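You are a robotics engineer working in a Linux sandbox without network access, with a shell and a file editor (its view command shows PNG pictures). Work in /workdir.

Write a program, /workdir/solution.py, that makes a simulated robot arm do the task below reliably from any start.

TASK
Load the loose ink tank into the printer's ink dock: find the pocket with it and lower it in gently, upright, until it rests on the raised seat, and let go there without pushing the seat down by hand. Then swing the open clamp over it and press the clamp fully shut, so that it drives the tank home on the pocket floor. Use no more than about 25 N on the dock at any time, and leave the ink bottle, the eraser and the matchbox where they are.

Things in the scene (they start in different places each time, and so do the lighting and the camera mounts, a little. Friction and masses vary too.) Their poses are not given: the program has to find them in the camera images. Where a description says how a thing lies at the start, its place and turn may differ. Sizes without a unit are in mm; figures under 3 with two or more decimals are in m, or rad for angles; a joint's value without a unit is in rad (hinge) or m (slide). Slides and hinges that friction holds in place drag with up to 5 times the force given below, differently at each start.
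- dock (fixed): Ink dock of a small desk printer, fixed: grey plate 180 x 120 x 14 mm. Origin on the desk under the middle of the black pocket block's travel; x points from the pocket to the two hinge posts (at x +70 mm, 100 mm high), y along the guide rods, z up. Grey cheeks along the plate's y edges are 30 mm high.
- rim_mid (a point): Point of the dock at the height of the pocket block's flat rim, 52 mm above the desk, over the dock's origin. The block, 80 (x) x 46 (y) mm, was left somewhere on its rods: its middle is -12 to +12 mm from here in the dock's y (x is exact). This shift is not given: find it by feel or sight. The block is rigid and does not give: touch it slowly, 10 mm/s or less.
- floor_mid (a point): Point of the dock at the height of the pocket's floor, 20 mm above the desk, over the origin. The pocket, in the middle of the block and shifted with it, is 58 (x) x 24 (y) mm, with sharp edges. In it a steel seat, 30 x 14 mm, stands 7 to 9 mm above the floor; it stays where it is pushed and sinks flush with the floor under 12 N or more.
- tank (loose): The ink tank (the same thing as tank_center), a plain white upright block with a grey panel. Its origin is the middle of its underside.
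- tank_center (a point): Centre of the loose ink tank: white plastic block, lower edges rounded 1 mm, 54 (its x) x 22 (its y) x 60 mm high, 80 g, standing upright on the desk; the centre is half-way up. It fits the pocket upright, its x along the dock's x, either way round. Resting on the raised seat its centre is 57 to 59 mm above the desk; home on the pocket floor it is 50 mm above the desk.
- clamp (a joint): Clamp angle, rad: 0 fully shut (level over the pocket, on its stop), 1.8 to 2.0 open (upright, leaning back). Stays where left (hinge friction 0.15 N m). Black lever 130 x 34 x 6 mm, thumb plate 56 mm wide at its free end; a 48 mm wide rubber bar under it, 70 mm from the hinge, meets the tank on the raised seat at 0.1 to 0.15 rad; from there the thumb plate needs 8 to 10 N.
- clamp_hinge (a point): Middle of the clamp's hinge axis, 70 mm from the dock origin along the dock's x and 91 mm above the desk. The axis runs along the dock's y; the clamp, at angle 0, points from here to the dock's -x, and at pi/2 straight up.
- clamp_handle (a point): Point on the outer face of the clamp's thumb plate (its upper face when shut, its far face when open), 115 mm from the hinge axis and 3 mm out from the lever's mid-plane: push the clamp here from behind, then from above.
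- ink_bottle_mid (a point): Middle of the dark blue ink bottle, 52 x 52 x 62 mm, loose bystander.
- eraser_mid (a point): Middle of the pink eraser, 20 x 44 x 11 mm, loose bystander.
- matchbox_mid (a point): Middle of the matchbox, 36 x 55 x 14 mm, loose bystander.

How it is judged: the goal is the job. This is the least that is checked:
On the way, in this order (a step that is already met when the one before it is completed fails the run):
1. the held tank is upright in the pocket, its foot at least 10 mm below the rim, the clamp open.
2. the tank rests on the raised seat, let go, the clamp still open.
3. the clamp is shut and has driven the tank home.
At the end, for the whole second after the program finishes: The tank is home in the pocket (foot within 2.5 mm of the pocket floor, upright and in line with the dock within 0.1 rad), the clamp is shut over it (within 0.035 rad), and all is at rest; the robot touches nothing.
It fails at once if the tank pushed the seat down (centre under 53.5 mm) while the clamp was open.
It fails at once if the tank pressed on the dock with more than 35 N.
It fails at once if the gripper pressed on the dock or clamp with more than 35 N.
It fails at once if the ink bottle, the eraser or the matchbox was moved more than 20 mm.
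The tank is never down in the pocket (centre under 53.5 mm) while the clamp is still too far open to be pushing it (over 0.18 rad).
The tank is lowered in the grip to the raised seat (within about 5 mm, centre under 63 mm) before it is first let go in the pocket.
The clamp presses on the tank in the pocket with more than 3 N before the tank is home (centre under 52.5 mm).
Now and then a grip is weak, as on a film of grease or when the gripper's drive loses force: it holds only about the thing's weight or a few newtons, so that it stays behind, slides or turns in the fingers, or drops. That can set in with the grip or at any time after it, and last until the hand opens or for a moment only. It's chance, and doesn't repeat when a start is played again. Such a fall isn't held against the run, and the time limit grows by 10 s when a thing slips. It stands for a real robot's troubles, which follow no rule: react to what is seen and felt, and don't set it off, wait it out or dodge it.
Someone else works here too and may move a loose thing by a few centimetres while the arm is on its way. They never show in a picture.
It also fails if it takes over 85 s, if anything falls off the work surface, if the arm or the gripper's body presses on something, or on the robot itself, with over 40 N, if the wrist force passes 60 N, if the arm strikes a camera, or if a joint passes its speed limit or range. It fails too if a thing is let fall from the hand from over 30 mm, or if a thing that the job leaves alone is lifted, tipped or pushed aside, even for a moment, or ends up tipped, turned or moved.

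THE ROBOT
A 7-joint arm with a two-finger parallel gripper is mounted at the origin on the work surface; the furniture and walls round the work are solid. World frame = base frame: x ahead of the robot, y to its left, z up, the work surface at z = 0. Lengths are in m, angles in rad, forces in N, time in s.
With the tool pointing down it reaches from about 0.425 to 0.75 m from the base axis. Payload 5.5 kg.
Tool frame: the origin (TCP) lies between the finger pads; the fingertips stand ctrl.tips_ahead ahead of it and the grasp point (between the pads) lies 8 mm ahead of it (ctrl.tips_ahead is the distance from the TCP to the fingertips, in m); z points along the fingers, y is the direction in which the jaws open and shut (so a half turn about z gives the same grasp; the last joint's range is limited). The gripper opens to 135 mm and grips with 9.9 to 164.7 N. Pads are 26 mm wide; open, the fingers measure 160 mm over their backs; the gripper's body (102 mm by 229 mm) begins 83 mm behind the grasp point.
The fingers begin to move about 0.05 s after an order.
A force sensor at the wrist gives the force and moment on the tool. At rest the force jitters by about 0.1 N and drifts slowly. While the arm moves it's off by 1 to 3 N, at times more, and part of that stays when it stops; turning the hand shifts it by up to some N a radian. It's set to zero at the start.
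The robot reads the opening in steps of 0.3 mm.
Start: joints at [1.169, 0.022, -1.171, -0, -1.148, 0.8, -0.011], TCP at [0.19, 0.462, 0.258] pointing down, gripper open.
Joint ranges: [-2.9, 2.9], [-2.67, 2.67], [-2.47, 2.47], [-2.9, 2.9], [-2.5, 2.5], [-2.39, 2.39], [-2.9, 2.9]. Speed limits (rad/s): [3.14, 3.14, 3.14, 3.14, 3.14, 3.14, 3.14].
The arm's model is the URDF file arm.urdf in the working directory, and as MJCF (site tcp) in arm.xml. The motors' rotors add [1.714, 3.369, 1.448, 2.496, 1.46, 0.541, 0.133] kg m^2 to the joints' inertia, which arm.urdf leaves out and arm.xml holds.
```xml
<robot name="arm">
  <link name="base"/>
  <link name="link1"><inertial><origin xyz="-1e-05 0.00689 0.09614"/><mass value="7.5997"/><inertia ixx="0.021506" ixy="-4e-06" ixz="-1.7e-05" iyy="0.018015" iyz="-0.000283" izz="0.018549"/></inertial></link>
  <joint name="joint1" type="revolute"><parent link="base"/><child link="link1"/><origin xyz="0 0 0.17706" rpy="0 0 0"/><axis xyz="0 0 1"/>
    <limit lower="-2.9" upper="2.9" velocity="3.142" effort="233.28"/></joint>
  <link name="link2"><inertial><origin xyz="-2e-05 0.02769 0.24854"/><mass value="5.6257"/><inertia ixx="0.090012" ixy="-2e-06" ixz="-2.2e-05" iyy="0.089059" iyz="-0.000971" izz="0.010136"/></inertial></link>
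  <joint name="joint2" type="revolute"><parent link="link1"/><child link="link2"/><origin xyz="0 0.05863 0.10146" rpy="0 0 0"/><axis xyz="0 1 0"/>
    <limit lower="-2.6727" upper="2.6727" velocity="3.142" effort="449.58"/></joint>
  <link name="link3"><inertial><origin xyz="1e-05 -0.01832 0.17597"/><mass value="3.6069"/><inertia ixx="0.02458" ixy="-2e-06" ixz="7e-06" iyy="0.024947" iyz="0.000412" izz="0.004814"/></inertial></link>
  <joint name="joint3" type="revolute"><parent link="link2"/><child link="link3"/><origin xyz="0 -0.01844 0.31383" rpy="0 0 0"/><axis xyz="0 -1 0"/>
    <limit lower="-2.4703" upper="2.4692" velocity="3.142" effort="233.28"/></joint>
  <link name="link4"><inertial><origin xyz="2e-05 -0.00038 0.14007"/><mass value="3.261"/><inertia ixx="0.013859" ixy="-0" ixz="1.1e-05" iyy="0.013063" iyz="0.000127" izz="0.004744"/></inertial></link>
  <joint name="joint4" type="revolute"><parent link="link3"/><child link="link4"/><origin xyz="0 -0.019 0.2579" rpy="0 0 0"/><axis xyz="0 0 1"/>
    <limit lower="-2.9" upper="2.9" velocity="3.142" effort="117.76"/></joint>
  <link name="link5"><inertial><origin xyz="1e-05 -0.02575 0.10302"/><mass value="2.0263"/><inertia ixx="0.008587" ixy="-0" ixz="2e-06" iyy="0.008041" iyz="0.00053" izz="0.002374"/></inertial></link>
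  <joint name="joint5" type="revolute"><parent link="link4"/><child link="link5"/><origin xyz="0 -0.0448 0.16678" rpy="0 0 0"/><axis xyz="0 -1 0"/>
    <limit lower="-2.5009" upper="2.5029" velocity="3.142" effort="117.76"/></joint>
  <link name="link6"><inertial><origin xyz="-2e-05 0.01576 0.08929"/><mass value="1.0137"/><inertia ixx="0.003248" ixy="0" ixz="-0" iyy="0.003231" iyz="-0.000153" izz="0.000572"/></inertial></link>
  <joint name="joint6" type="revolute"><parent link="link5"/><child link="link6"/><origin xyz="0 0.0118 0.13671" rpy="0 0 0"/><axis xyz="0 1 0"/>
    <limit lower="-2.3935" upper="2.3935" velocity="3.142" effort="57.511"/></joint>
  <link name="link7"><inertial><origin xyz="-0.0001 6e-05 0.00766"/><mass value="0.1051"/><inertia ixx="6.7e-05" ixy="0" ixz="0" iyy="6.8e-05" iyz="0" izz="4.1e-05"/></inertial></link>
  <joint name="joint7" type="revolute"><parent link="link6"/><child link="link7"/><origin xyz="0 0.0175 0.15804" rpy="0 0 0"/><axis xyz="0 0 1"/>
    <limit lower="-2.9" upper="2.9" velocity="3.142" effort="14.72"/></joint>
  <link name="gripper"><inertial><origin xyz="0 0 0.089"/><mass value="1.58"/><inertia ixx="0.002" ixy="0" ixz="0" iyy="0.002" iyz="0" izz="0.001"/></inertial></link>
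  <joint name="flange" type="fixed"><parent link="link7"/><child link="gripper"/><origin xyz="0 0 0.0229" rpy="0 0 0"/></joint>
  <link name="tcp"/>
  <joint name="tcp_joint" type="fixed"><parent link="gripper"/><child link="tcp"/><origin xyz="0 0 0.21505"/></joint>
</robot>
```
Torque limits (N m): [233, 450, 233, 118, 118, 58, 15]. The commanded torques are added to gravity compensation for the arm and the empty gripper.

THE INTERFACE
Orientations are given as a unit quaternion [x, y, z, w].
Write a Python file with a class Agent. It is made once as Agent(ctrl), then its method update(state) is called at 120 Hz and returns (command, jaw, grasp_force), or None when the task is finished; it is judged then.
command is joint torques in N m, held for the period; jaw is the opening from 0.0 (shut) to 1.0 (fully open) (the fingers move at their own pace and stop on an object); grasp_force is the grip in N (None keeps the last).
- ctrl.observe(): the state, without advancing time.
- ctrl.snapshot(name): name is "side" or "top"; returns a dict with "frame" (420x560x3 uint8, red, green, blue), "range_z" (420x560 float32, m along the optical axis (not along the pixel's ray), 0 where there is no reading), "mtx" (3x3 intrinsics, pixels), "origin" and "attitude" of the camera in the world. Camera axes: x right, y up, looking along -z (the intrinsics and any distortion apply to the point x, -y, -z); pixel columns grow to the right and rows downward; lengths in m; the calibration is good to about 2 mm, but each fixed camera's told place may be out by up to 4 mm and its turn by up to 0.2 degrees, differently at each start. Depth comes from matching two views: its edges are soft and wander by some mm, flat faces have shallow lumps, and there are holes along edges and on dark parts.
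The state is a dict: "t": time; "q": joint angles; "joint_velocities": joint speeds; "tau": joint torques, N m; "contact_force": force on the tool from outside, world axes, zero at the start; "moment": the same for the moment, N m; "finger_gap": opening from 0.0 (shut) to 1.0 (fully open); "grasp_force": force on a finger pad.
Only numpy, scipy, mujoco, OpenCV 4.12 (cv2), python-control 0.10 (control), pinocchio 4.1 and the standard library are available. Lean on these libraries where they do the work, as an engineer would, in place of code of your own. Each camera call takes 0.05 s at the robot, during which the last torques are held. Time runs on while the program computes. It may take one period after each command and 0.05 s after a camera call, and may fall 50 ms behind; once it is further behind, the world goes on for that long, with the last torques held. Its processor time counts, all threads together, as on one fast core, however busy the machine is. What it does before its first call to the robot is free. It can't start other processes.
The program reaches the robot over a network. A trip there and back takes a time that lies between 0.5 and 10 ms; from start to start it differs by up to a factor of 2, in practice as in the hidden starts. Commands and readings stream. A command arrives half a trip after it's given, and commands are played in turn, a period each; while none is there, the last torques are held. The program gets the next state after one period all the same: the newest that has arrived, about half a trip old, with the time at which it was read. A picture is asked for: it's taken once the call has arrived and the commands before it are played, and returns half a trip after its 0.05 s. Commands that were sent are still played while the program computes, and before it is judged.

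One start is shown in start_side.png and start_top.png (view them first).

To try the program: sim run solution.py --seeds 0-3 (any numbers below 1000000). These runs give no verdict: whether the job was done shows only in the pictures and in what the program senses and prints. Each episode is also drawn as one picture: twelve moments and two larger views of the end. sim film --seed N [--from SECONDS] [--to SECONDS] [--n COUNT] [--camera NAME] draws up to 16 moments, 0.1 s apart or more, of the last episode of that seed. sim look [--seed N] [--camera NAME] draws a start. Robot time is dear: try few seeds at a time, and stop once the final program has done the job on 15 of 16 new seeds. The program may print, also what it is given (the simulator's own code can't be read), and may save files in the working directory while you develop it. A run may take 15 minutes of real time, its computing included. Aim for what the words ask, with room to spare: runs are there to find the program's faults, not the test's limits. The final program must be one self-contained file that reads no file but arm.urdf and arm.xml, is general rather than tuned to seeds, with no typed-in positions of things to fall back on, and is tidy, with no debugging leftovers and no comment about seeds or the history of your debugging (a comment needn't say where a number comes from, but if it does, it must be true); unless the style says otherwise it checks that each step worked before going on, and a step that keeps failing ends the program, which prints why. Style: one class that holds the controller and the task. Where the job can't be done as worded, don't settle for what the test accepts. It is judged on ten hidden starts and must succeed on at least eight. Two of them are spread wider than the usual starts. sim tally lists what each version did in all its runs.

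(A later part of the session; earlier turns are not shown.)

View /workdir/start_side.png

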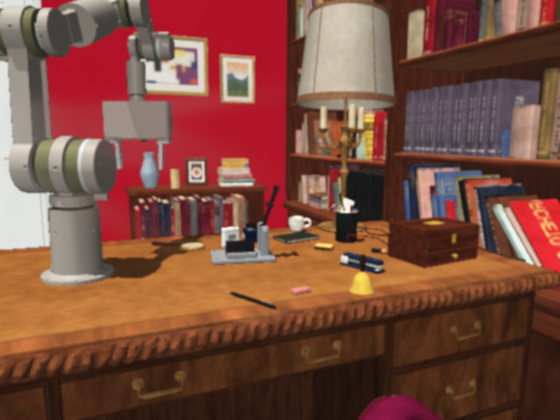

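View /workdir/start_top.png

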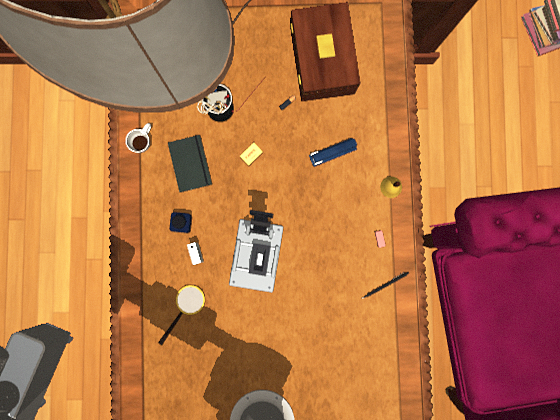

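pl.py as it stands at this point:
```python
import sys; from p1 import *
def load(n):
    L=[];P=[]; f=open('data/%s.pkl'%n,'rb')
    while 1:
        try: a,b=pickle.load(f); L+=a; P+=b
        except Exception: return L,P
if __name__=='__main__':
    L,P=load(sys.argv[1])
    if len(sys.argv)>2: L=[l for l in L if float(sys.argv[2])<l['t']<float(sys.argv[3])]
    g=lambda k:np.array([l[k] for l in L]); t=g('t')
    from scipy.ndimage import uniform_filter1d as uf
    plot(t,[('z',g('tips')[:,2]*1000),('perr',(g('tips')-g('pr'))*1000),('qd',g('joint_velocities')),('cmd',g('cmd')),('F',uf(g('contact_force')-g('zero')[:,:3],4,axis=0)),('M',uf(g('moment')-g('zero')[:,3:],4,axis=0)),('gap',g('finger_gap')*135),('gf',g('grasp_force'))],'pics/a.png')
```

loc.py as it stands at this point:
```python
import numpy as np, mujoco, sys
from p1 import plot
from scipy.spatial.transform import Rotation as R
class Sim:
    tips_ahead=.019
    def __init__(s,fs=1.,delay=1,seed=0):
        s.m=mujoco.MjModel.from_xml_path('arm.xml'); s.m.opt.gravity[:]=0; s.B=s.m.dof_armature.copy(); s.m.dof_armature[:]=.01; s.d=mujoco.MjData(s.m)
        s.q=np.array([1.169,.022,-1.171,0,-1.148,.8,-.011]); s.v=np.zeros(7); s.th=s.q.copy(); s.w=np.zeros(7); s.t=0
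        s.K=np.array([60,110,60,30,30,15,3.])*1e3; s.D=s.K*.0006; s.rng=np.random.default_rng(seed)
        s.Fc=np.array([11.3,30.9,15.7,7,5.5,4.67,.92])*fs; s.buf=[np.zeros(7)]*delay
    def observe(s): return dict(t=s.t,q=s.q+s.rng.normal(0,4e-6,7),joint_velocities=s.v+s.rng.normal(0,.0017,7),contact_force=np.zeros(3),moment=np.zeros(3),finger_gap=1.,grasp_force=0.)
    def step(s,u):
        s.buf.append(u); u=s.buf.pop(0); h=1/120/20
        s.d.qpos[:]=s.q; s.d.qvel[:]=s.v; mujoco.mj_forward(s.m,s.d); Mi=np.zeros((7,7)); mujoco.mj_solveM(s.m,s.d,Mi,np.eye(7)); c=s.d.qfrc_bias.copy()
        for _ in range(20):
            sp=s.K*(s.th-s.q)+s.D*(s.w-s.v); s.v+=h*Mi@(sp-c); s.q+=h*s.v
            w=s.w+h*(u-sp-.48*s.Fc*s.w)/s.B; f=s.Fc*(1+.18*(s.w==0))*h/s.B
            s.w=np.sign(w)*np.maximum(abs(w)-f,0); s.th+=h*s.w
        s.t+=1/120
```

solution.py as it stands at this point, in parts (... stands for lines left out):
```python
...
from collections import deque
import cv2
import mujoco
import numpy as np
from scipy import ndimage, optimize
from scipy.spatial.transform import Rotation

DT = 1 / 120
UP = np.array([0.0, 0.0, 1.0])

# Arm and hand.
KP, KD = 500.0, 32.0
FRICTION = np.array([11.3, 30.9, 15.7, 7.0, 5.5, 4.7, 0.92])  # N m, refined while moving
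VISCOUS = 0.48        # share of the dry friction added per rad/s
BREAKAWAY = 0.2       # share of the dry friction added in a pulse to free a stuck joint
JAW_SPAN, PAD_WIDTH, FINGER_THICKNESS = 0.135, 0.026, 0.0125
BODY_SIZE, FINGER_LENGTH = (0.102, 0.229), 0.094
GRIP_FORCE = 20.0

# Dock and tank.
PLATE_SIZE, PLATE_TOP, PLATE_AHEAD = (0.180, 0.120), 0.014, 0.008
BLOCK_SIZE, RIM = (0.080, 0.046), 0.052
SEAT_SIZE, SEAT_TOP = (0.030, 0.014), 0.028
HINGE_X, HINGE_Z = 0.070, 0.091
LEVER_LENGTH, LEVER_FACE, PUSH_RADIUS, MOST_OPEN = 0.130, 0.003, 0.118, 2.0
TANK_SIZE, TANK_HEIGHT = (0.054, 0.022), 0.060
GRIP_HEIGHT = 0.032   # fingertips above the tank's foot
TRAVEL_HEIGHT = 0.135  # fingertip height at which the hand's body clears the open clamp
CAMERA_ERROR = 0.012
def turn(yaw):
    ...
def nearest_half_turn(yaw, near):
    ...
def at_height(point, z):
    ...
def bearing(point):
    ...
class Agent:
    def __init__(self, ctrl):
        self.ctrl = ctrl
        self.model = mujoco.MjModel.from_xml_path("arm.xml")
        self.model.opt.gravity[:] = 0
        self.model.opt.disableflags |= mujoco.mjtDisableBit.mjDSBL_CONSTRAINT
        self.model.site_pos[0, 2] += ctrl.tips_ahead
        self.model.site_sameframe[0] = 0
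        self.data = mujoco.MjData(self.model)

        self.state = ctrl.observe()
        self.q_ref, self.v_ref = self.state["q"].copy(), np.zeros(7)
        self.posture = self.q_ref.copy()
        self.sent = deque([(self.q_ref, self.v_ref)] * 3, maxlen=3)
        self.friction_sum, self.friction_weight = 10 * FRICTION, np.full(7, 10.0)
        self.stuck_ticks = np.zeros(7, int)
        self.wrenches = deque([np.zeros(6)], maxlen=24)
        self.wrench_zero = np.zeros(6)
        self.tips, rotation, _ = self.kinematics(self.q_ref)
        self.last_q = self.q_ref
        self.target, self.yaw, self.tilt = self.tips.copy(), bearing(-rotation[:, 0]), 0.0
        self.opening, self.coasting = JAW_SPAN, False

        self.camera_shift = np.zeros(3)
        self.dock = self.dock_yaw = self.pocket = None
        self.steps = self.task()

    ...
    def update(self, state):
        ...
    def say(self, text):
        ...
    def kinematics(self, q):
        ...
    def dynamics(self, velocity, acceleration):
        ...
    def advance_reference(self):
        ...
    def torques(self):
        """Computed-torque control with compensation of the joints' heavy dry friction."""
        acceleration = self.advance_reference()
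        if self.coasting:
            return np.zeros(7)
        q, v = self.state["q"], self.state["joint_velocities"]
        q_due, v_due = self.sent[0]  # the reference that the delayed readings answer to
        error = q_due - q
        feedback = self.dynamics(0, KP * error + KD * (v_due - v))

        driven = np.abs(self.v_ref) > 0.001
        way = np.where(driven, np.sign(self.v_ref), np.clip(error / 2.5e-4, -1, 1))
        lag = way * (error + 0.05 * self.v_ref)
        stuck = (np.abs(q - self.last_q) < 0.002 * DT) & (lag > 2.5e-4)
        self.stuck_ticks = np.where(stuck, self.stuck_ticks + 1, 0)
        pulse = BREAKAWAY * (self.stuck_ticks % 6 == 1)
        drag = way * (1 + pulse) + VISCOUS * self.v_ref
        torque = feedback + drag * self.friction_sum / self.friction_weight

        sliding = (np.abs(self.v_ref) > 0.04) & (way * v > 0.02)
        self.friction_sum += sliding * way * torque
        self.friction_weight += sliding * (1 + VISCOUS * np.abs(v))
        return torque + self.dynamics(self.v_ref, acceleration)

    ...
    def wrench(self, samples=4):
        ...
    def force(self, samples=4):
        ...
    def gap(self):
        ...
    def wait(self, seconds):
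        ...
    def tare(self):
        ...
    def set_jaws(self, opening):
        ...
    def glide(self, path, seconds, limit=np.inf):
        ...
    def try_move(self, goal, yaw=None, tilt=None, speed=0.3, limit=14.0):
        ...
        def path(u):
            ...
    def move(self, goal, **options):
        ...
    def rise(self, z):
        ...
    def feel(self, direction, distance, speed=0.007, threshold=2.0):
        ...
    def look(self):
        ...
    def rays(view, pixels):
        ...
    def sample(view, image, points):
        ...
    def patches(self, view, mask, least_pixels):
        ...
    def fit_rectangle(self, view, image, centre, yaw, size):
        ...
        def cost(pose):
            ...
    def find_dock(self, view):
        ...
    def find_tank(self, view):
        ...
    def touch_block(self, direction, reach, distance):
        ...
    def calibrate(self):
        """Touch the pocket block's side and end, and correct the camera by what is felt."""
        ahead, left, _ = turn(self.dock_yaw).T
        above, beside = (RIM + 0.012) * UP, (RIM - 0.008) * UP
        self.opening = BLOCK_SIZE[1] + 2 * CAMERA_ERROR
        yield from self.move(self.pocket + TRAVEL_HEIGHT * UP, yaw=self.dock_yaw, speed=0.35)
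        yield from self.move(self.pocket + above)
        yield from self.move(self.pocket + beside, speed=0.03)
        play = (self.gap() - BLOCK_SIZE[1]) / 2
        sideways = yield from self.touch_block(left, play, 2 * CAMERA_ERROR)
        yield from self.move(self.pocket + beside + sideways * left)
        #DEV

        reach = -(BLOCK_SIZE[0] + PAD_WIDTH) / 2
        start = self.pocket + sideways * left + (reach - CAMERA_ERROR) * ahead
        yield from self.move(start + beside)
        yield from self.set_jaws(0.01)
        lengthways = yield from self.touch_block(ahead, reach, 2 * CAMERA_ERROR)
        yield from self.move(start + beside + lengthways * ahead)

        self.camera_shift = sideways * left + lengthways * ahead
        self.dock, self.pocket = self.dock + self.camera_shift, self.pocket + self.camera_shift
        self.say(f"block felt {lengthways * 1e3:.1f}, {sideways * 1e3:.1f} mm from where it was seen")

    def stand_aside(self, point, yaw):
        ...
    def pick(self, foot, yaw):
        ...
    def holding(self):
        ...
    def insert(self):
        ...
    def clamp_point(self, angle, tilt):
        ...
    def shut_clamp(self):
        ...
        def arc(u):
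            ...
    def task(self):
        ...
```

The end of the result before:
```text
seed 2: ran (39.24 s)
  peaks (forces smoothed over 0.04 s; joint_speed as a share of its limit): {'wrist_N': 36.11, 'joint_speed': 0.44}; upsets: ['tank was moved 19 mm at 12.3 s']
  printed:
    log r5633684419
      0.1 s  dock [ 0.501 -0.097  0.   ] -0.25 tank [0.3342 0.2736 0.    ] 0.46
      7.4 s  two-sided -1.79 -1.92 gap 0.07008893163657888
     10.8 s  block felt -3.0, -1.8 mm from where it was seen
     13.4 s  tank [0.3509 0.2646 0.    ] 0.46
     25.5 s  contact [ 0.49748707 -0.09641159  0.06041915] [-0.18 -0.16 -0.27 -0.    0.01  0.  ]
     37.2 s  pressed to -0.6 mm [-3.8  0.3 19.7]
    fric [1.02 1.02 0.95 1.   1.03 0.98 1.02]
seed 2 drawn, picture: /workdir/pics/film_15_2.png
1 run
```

```bash
cd /workdir; python pl.py r5633684419
```

View /workdir/pics/a.png

View /workdir/pics/film_15_2.png

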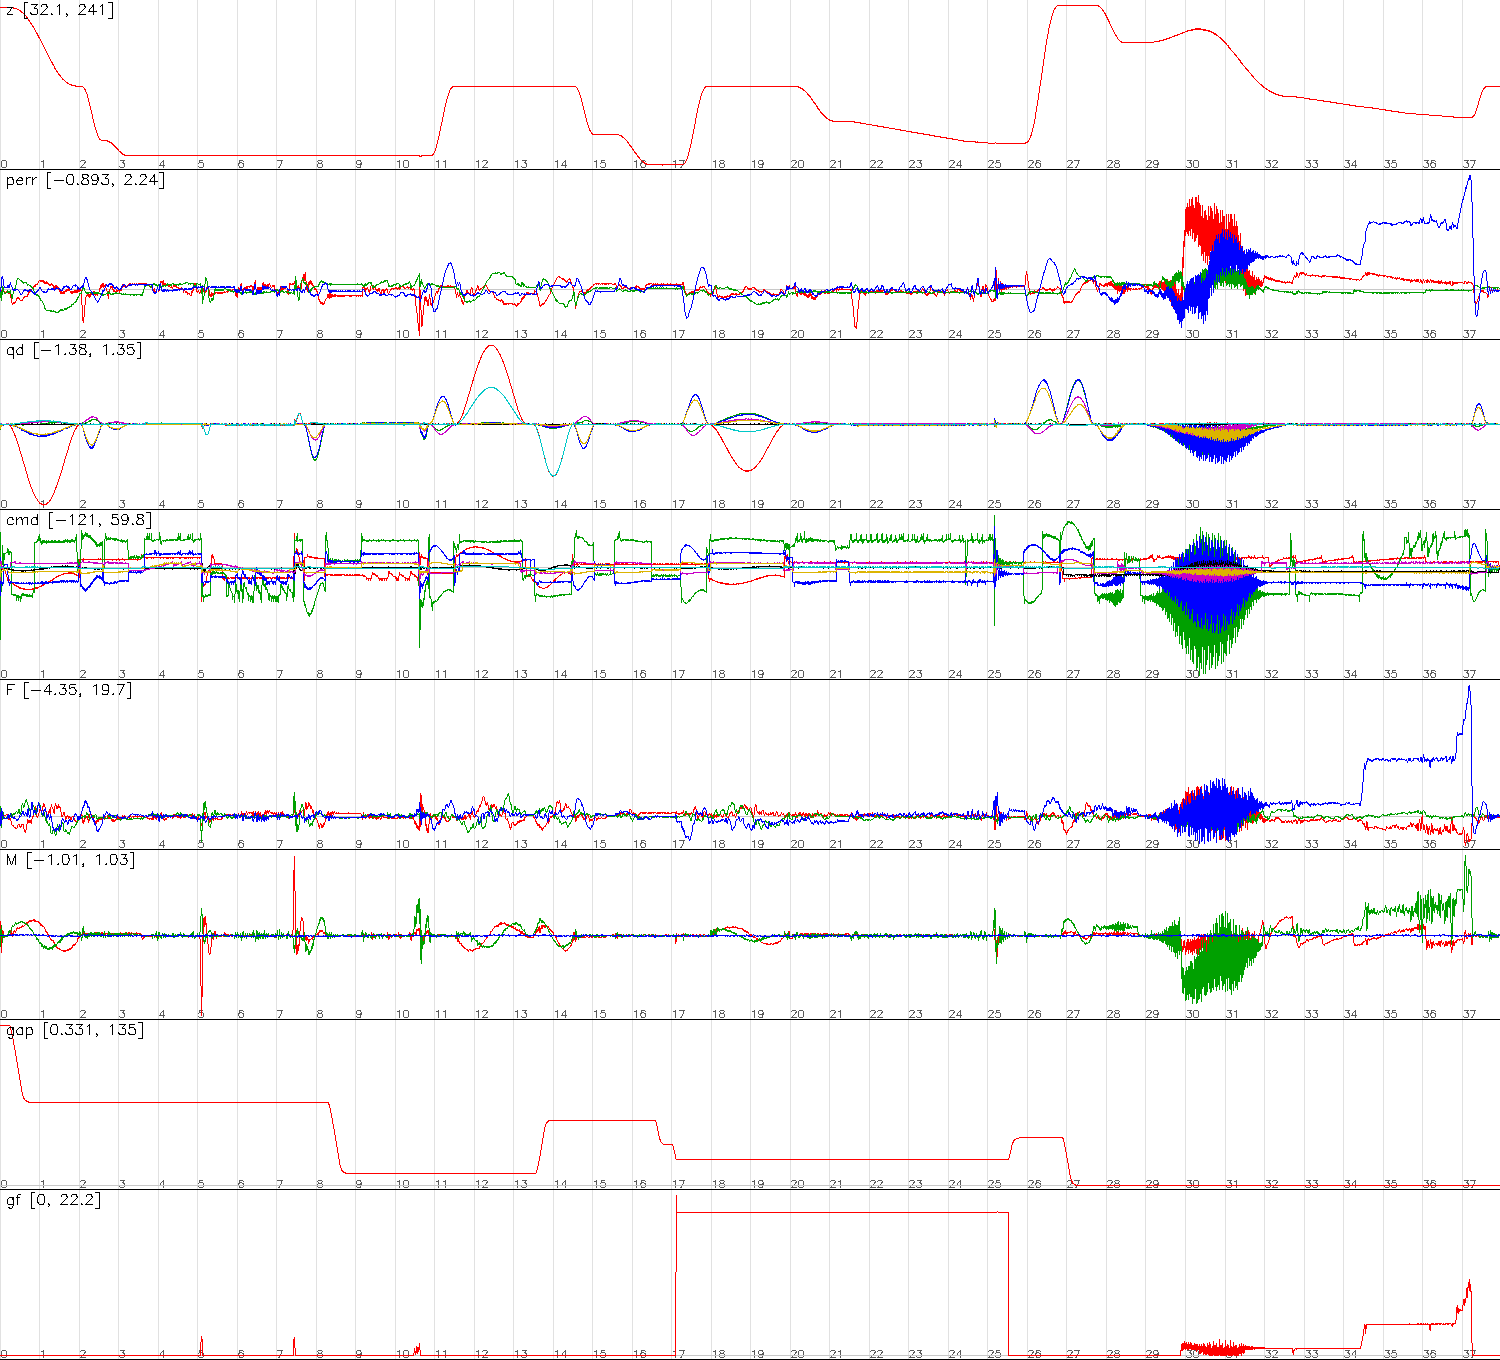

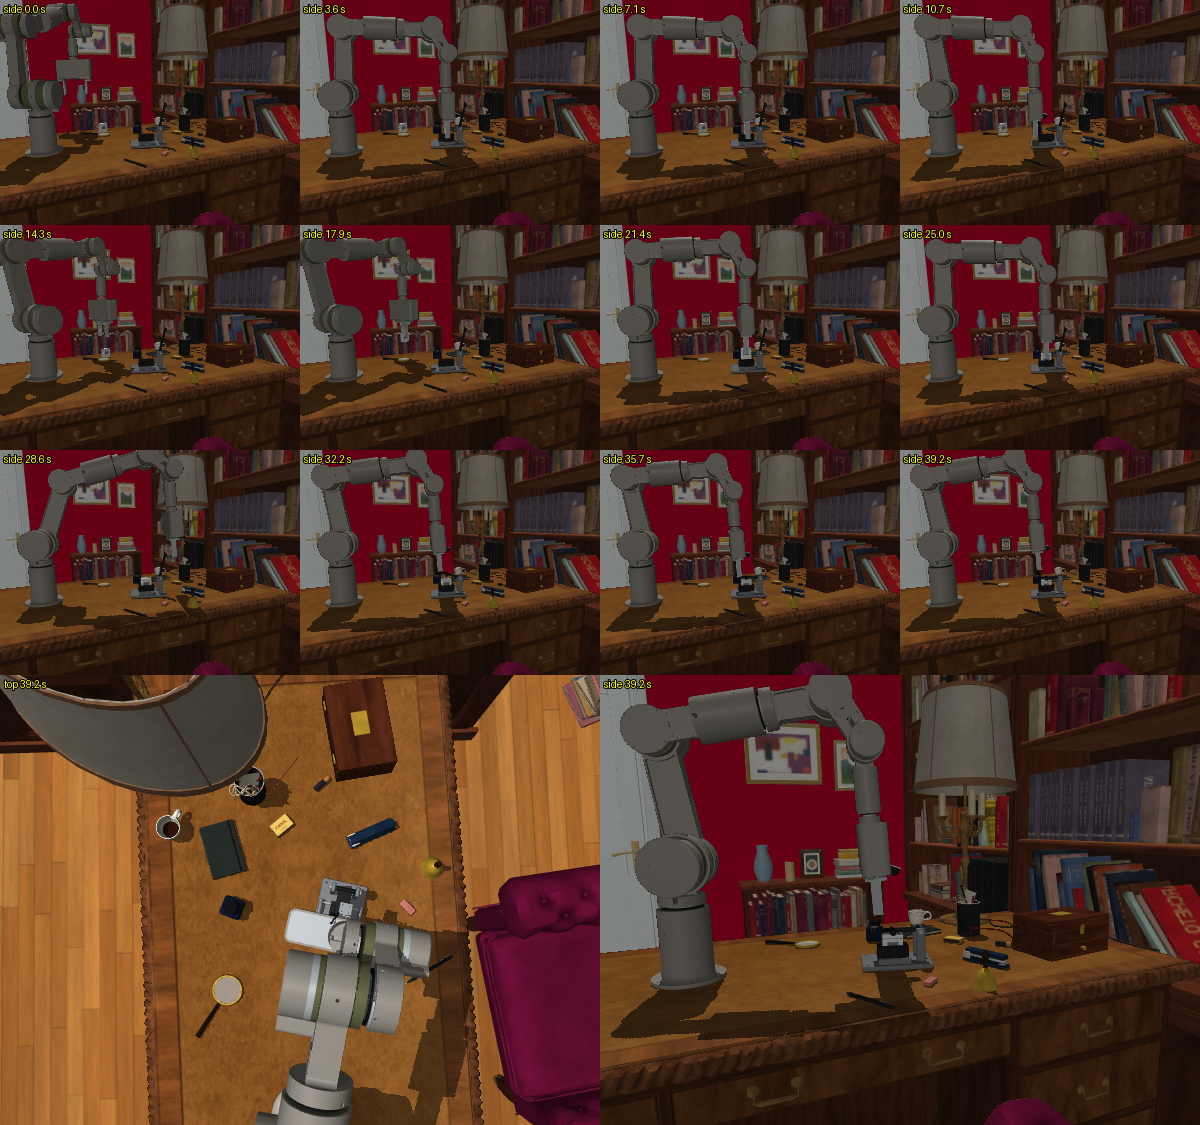

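```bash
cd /workdir; python pl.py r5633684419 29 30.2; python - <<'E'
from pl import *
from v3_ import *
E
python - <<'E'
from pl import *
L,P=load('r5633684419')
im=cv2.imread('pics/film_15_2.png')[820:990,820:990]
ts=[cv2.resize(im,(510,510),interpolation=cv2.INTER_CUBIC)]
L1,pics=pickle.load(open('data/t1.pkl','rb'))
ts.append(cv2.resize(pics[1]['side']['frame'][130:300,190:360,::-1],(510,510),interpolation=cv2.INTER_CUBIC))
ts.append(cv2.resize(pics[1]['top']['frame'][180:350,320:490,::-1],(510,510),interpolation=cv2.INTER_CUBIC))
cv2.imwrite('pics/b.png',np.hstack(ts))
t=np.array([l['t'] for l in L]); v=np.array([l['joint_velocities'] for l in L])[(t>30)&(t<31)]
print(abs(np.fft.rfft(v-v.mean(0),axis=0))[10:].argmax(0)+10, v.std(0))
E
sim film --seed 2 --from 19 --to 27 --n 9
```

View /workdir/pics/b.png

```text
[33 33 33 33 33 33 22] [0.00765459 0.1631677  0.22643256 0.00704888 0.05316606 0.06622918
 0.00203211]
picture: /workdir/pics/part_0_2.png
Traceback (most recent call last):
  File "/workdir/pl.py", line 12, in <module>
    plot(t,[('z',g('tips')[:,2]*1000),('perr',(g('tips')-g('pr'))*1000),('qd',g('joint_velocities')),('cmd',g('cmd')),('F',uf(g('contact_force')-g('zero')[:,:3],4,axis=0)),('M',uf(g('moment')-g('zero')[:,3:],4,axis=0)),('gap',g('finger_gap')*135),('gf',g('grasp_force'))],'pics/a.png')
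    ~~~~^^^^^^^^^^^^^^^^^^^^^^^^^^^^^^^^^^^^^^^^^^^^^^^^^^^^^^^^^^^^^^^^^^^^^^^^^^^^^^^^^^^^^^^^^^^^^^^^^^^^^^^^^^^^^^^^^^^^^^^^^^^^^^^^^^^^^^^^^^^^^^^^^^^^^^^^^^^^^^^^^^^^^^^^^^^^^^^^^^^^^^^^^^^^^^^^^^^^^^^^^^^^^^^^^^^^^^^^^^^^^^^^^^^^^^^^^^^^^^^^^^^^^^^^^^^^^^^^^^^^^^^^^^^^^^^^^^^^^
  File "/workdir/p1.py", line 8, in plot
    y0=int(H-5-(0-lo)/(hi-lo)*(H-10)); cv2.line(im,(0,y0),(W,y0),(200,)*3)
                                       ~~~~~~~~^^^^^^^^^^^^^^^^^^^^^^^^^^^
cv2.error: OpenCV(4.12.0) :-1: error: (-5:Bad argument) in function 'line'
> Overload resolution failed:
>  - Can't parse 'pt1'. Sequence item with index 1 has a wrong type
>  - Can't parse 'pt1'. Sequence item with index 1 has a wrong type

Traceback (most recent call last):
  File "<stdin>", line 2, in <module>
ModuleNotFoundError: No module named 'v3_'
```

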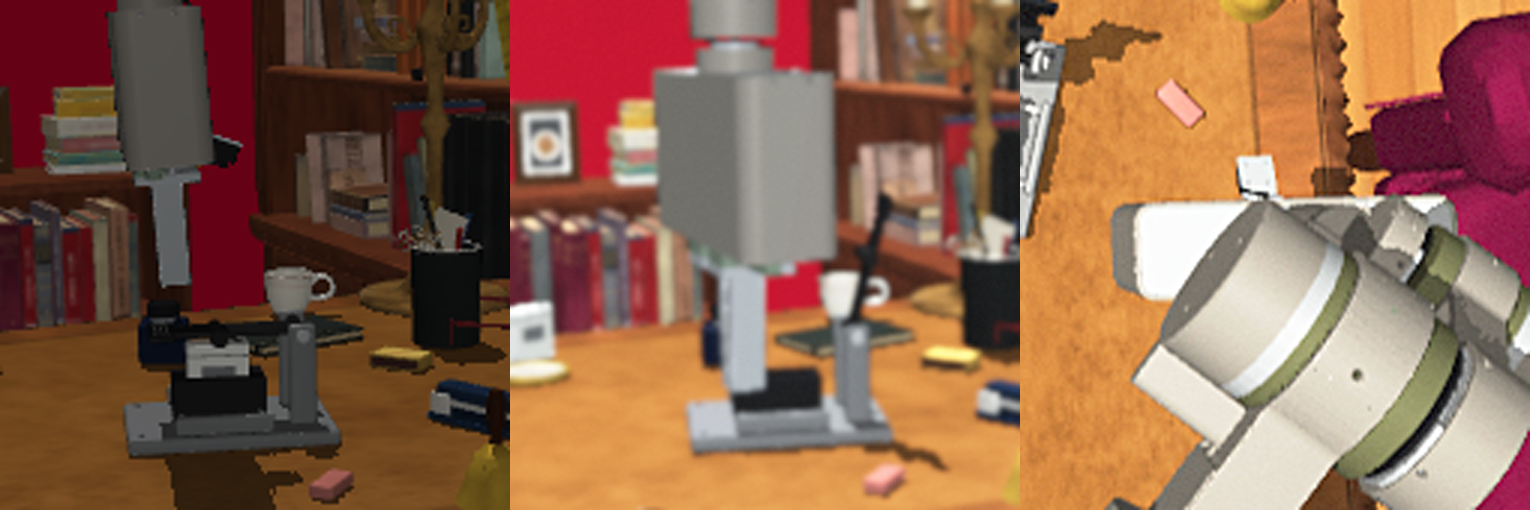

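```bash
cd /workdir; sed -i 's/y0=int(H-5-(0-lo)\/(hi-lo)\*(H-10))/y0=int(np.clip(H-5-(0-lo)\/(hi-lo)*(H-10),-9,999))/' p1.py
python - <<'E'
s=open('solution.py').read()
s=s.replace("        feedback = self.dynamics(0, KP * error + KD * (v_due - v))","        self.speed_errors.append(v_due - v)\n        feedback = self.dynamics(0, KP * error + KD * NOTCH @ self.speed_errors)")
s=s.replace("KP, KD = 500.0, 32.0\n","KP, KD = 500.0, 32.0\nNOTCH = np.array([0.5, 0.0, 0.5])  # keeps the arm's 30 Hz flexing out of the speed feedback\n")
s=s.replace("        self.stuck_ticks = np.zeros(7, int)\n","        self.speed_errors = deque(np.zeros((3, 7)), maxlen=3)\n        self.stuck_ticks = np.zeros(7, int)\n")
open('solution.py','w').write(s)
E
cat > tune2.py <<'E'
from loc import *; import solution as so
from multiprocessing import Pool
def run(a):
    KP,KD,N,delay,ks,fs=a
    so.KP,so.KD,so.NOTCH=KP,KD,np.array(N); S=Sim(fs,delay); S.K*=ks; S.D=S.K*.00025; A=so.Agent(S); mark=[]
    def task():
        A.dock=np.array([.52,-.1,0]);A.dock_yaw=-.25
        yield from A.move(np.array([.5,-.1,.135]),yaw=-.25); yield from A.move(np.array([.5,-.1,.09])); yield from A.wait(.3); mark.append(len(L))
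        yield from A.feel(-so.UP,.02,.009); yield from A.feel(np.array([0,1.,0]),.01); yield from A.feel(np.array([1.,0,0]),.01); mark.append(len(L))
        yield from A.move(A.clamp_point(2.08,.1),tilt=.1); yield from A.glide(lambda u:(A.clamp_point(2.08-1.9*u,.1),-.25,.1),4)
    A.steps=task(); L=[]
    while (r:=A.update(S.observe())): S.step(r[0]); L.append(np.r_[(A.tips-A.kinematics(A.sent[0][0])[0])*1e3,S.v])
    L=np.array(L); sl=L[mark[0]:mark[1]]
    return '%.1f/%.2f/%.2f v%.3f/%.3f'%(abs(L[:,:3]).max(),abs(sl[:,:3]).max(),sl[:,:3].std(),abs(np.diff(L[:,3:],2,axis=0)).max(),np.diff(sl[:,3:],axis=0).std())
with Pool(4) as p:
  for c in ((500,32,[0,0,1]),(500,32,[.5,0,.5]),(350,26,[.5,0,.5]),(280,22,[.5,0,.5]),(350,26,[.4,.15,.45]),(280,22,[.33,.33,.34]),(250,18,[0,0,1])):
    print(c,p.map(run,[c+x for x in ((1,.7,1),(2,.7,1),(1,.45,1.1),(2,1,.9),(0,.7,1))]))
E
python tune2.py
```

```text
(500, 32, [0, 0, 1]) ['0.3/0.24/0.05 v0.499/0.003', '0.6/0.36/0.08 v0.523/0.005', '0.5/0.40/0.09 v0.365/0.005', '1.2/0.39/0.09 v0.607/0.009', 'nan/nan/nan vnan/nan']
(500, 32, [0.5, 0, 0.5]) ['0.4/0.25/0.06 v0.498/0.004', '0.8/0.41/0.10 v0.515/0.005', '0.5/0.35/0.08 v0.369/0.005', '1.2/0.51/0.11 v0.600/0.004', '0.5/0.25/0.05 v0.591/0.004']
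(350, 26, [0.5, 0, 0.5]) ['0.5/0.23/0.06 v0.498/0.004', '0.7/0.50/0.08 v0.513/0.004', '0.6/0.35/0.08 v0.372/0.005', '1.2/0.33/0.08 v0.598/0.005', '0.6/0.23/0.05 v0.585/0.003']
(280, 22, [0.5, 0, 0.5]) ['0.5/0.24/0.07 v0.497/0.004', '0.8/0.47/0.09 v0.512/0.005', '0.9/0.36/0.10 v0.374/0.005', '1.3/0.28/0.08 v0.596/0.004', '0.6/0.26/0.06 v0.583/0.003']
(350, 26, [0.4, 0.15, 0.45]) ['0.4/0.39/0.07 v0.498/0.004', '0.7/0.34/0.09 v0.512/0.005', '0.6/0.44/0.10 v0.372/0.005', '1.2/0.39/0.08 v0.597/0.004', '0.5/0.19/0.05 v0.583/0.002']
(280, 22, [0.33, 0.33, 0.34]) ['0.5/0.23/0.06 v0.497/0.003', '0.8/0.36/0.09 v0.510/0.005', '0.9/0.36/0.10 v0.375/0.005', '1.2/0.29/0.08 v0.595/0.004', '0.4/0.23/0.05 v0.580/0.002']
(250, 18, [0, 0, 1]) ['0.5/0.22/0.05 v0.498/0.002', '0.9/0.28/0.10 v0.515/0.005', '0.9/0.42/0.10 v0.374/0.005', '1.2/0.40/0.07 v0.600/0.004', '0.6/0.37/0.09 v0.595/0.007']
```

```bash
cd /workdir; python - <<'E'
s=open('tune2.py').read()
s=s[:s.index('with Pool')].replace("    return '%","    plot(np.arange(len(L))/120,[('e',L[:,:3]),('v',L[:,3:10]),('vr',L[:,10:])],'pics/a.png')\n    return '%").replace(",S.v])",",S.v,A.v_ref])")
exec(s); print(run((350,26,[.5,0,.5],1,.7,1)))
from pl import *
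L,P=load('r5633684419'); L=[l for l in L if 27<l['t']<32]; g=lambda k:np.array([l[k] for l in L])
plot(g('t'),[('vr',np.gradient(g('qr'),axis=0)*120),('v',g('joint_velocities')),('cmd',g('cmd'))],'pics/b.png')
E
```

View /workdir/pics/a.png

View /workdir/pics/b.png

```text
0.5/0.23/0.06 v0.498/0.003
```

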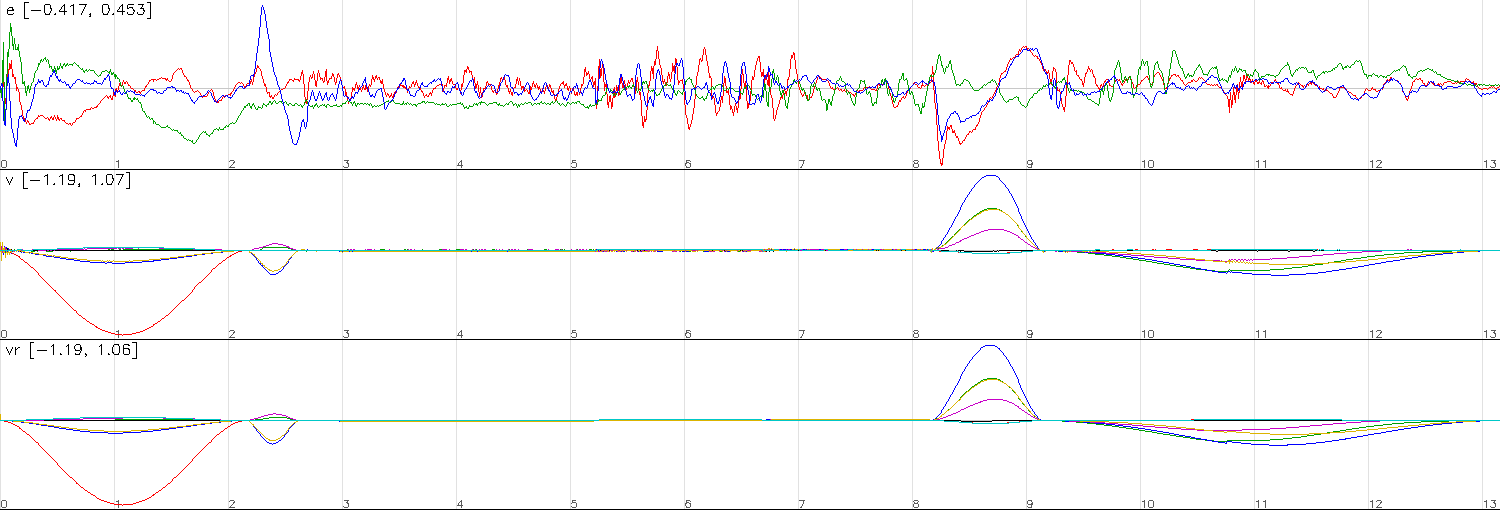

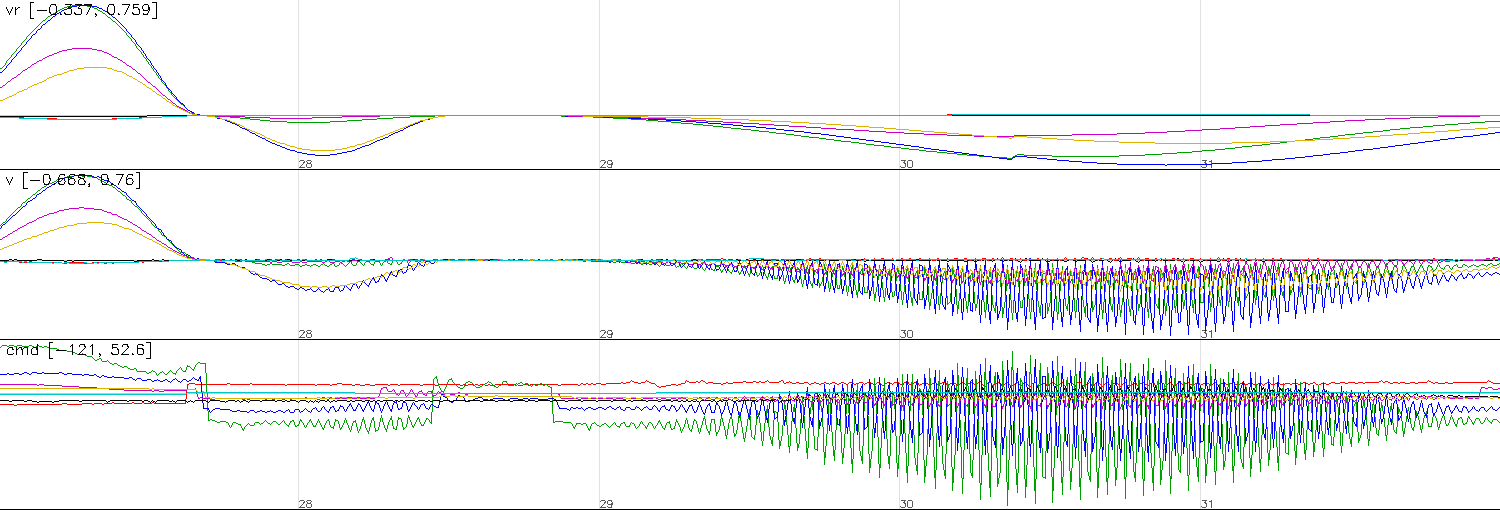

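```bash
cd /workdir; python - <<'E'
s=open('solution.py').read()
s=s.replace("KP, KD = 500.0, 32.0","KP, KD = 350.0, 26.0")
s=s.replace("        above, beside = (RIM + 0.012) * UP, (RIM - 0.008) * UP\n","        back = -0.022 * ahead  # keeps the hand's body well away from the clamp\n        above, beside = (RIM + 0.012) * UP + back, (RIM - 0.008) * UP + back\n")
s=s.replace("self.move(self.pocket + TRAVEL_HEIGHT * UP, yaw=self.dock_yaw, speed=0.35)","self.move(self.pocket + back + TRAVEL_HEIGHT * UP, yaw=self.dock_yaw, speed=0.35)")
s=s.replace("(reach - CAMERA_ERROR) * ahead","(reach - CAMERA_ERROR) * ahead - back")
s=s.replace("        self.opening, self.coasting = JAW_SPAN, False\n","        self.advance_reference()\n        self.v_ref = np.zeros(7)\n        self.sent = deque([(self.q_ref, self.v_ref)] * 3, maxlen=3)\n        self.opening, self.coasting = JAW_SPAN, False\n")
open('solution.py','w').write(s)
E
python mkdev.py; sim run dev.py --seeds 0-7
```

```text
seed 0: ran (36.33 s)
  peaks (forces smoothed over 0.04 s; joint_speed as a share of its limit): {'wrist_N': 20.4, 'joint_speed': 0.44}
  printed:
    log r7689105335
      0.1 s  dock [ 0.52  -0.169  0.   ] -0.29 tank [0.5166 0.1131 0.    ] 0.43
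      8.8 s  block felt -1.9, -1.1 mm from where it was seen
     11.0 s  tank [0.5173 0.1128 0.    ] 0.44
     22.3 s  contact [ 0.52004743 -0.1632942   0.0608702 ] [-0.1   0.12 -0.11 -0.    0.   -0.  ]
     34.3 s  pressed to -0.7 mm [-6.3 -0.4 19. ]
    fric [1.03 1.   1.03 1.   1.1  0.94 1.01]
seed 1: ran (36.58 s)
  peaks (forces smoothed over 0.04 s; joint_speed as a share of its limit): {'wrist_N': 19.51, 'joint_speed': 0.41}
  printed:
    log r7629442128
      0.1 s  dock [ 0.593 -0.038  0.   ] 0.27 tank [0.4851 0.2405 0.    ] 0.35
      8.5 s  block felt 1.6, -5.7 mm from where it was seen
     10.9 s  tank [0.4851 0.2405 0.    ] 0.35
     22.6 s  contact [ 0.59697668 -0.04757783  0.05980525] [-0.03  0.18  0.02  0.    0.01 -0.01]
     34.5 s  pressed to -0.9 mm [-6.8 -3.  18.9]
    fric [1.04 1.02 1.04 1.19 1.08 0.95 1.02]
seed 2: ran (37.05 s)
  peaks (forces smoothed over 0.04 s; joint_speed as a share of its limit): {'wrist_N': 20.13, 'joint_speed': 0.45}; upsets: ['tank was moved 19 mm at 9.9 s']
  printed:
    log r7506999433
      0.1 s  dock [ 0.501 -0.097  0.   ] -0.25 tank [0.3342 0.2736 0.    ] 0.46
      8.4 s  block felt -3.0, -1.8 mm from where it was seen
     11.0 s  tank [0.3509 0.2646 0.    ] 0.46
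     23.0 s  contact [ 0.49754383 -0.09639717  0.06040264] [-0.17  0.07 -0.02  0.    0.   -0.  ]
     35.0 s  pressed to -0.6 mm [-2.8  1.1 20.2]
    fric [1.02 1.   1.   1.   1.04 0.97 1.02]
seed 3: ran (37.5 s)
  peaks (forces smoothed over 0.04 s; joint_speed as a share of its limit): {'wrist_N': 20.02, 'joint_speed': 0.49}; upsets: ['tank was moved 25 mm at 0.8 s']
  printed:
    log r7673775562
      0.1 s  dock [ 0.414 -0.102  0.   ] 0.05 tank [0.4478 0.2164 0.    ] 3.07
      9.5 s  block felt 0.1, 4.0 mm from where it was seen
     11.9 s  tank [0.435 0.238 0.   ] 3.10
     23.7 s  contact [ 0.41446581 -0.10766325  0.05983013] [ 0.29  0.32 -0.16  0.   -0.01  0.  ]
     35.4 s  pressed to -0.2 mm [-5.3 -5.1 18.7]
    fric [1.04 0.99 1.01 1.   1.06 0.96 1.03]
seed 4: ran (37.13 s)
  peaks (forces smoothed over 0.04 s; joint_speed as a share of its limit): {'wrist_N': 19.83, 'joint_speed': 0.43}
  printed:
    log r7985496024
      0.1 s  dock [0.467 0.011 0.   ] -0.25 tank [0.4382 0.3275 0.    ] 0.74
      9.4 s  block felt 4.6, -0.6 mm from where it was seen
     11.6 s  tank [0.4382 0.3275 0.    ] 0.74
     23.3 s  contact [0.47212215 0.01207253 0.05974521] [-0.15  0.01  0.05 -0.    0.01 -0.01]
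     35.1 s  pressed to -0.2 mm [-3.6  3.4 19.8]
    fric [1.03 1.01 1.01 1.   1.06 0.96 1.01]
seed 5: ran (35.89 s)
  peaks (forces smoothed over 0.04 s; joint_speed as a share of its limit): {'wrist_N': 20.13, 'joint_speed': 0.48}
  printed:
    log r3146920457
      0.1 s  dock [ 0.448 -0.096  0.   ] -0.13 tank [0.4908 0.0482 0.    ] 3.17
      9.1 s  block felt 0.9, -0.6 mm from where it was seen
     11.1 s  tank [0.4907 0.0482 0.    ] 3.17
     22.1 s  contact [ 0.44764021 -0.10762154  0.05976146] [ 0.21  0.01  0.19 -0.   -0.02  0.01]
     33.8 s  pressed to -0.2 mm [-5.2 -5.4 19.2]
    fric [1.03 1.   1.01 1.   1.05 0.96 1.02]
seed 6: ran (36.01 s)
  peaks (forces smoothed over 0.04 s; joint_speed as a share of its limit): {'wrist_N': 19.62, 'joint_speed': 0.54}
  printed:
    log r4470134975
      0.1 s  dock [ 0.488 -0.024  0.   ] -0.07 tank [0.5606 0.1599 0.    ] 2.45
      8.9 s  block felt -1.2, 1.3 mm from where it was seen
     11.1 s  tank [0.5607 0.1599 0.    ] 2.45
     22.1 s  contact [ 0.48815325 -0.01077938  0.06029647] [0.02 0.29 0.01 0.01 0.   0.01]
     34.0 s  pressed to -0.4 mm [-2.3  2.7 19.8]
    fric [1.03 1.02 1.01 1.   1.06 0.97 1.04]
seed 7: ran (36.99 s)
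  peaks (forces smoothed over 0.04 s; joint_speed as a share of its limit): {'wrist_N': 19.48, 'joint_speed': 0.48}
  printed:
    log r6172050785
      0.1 s  dock [ 0.454 -0.159  0.   ] -0.16 tank [0.466  0.2196 0.    ] 2.83
      8.8 s  block felt -2.6, -0.3 mm from where it was seen
     11.3 s  tank [0.466  0.2197 0.    ] 2.84
     23.1 s  contact [ 0.44987986 -0.16521745  0.0607434 ] [-0.34  0.08  0.17  0.    0.02  0.  ]
     34.9 s  pressed to -0.2 mm [-2.8 -0.1 20. ]
    fric [1.02 1.01 1.   1.   1.03 0.98 1.03]
seed 0 drawn, picture: /workdir/pics/film_23_0.png
seed 1 drawn, picture: /workdir/pics/film_23_1.png
seed 2 drawn, picture: /workdir/pics/film_23_2.png
seed 3 drawn, picture: /workdir/pics/film_23_3.png
seed 4 drawn, picture: /workdir/pics/film_23_4.png
seed 5 drawn, picture: /workdir/pics/film_23_5.png
seed 6 drawn, picture: /workdir/pics/film_23_6.png
seed 7 drawn, picture: /workdir/pics/film_23_7.png
8 run
```

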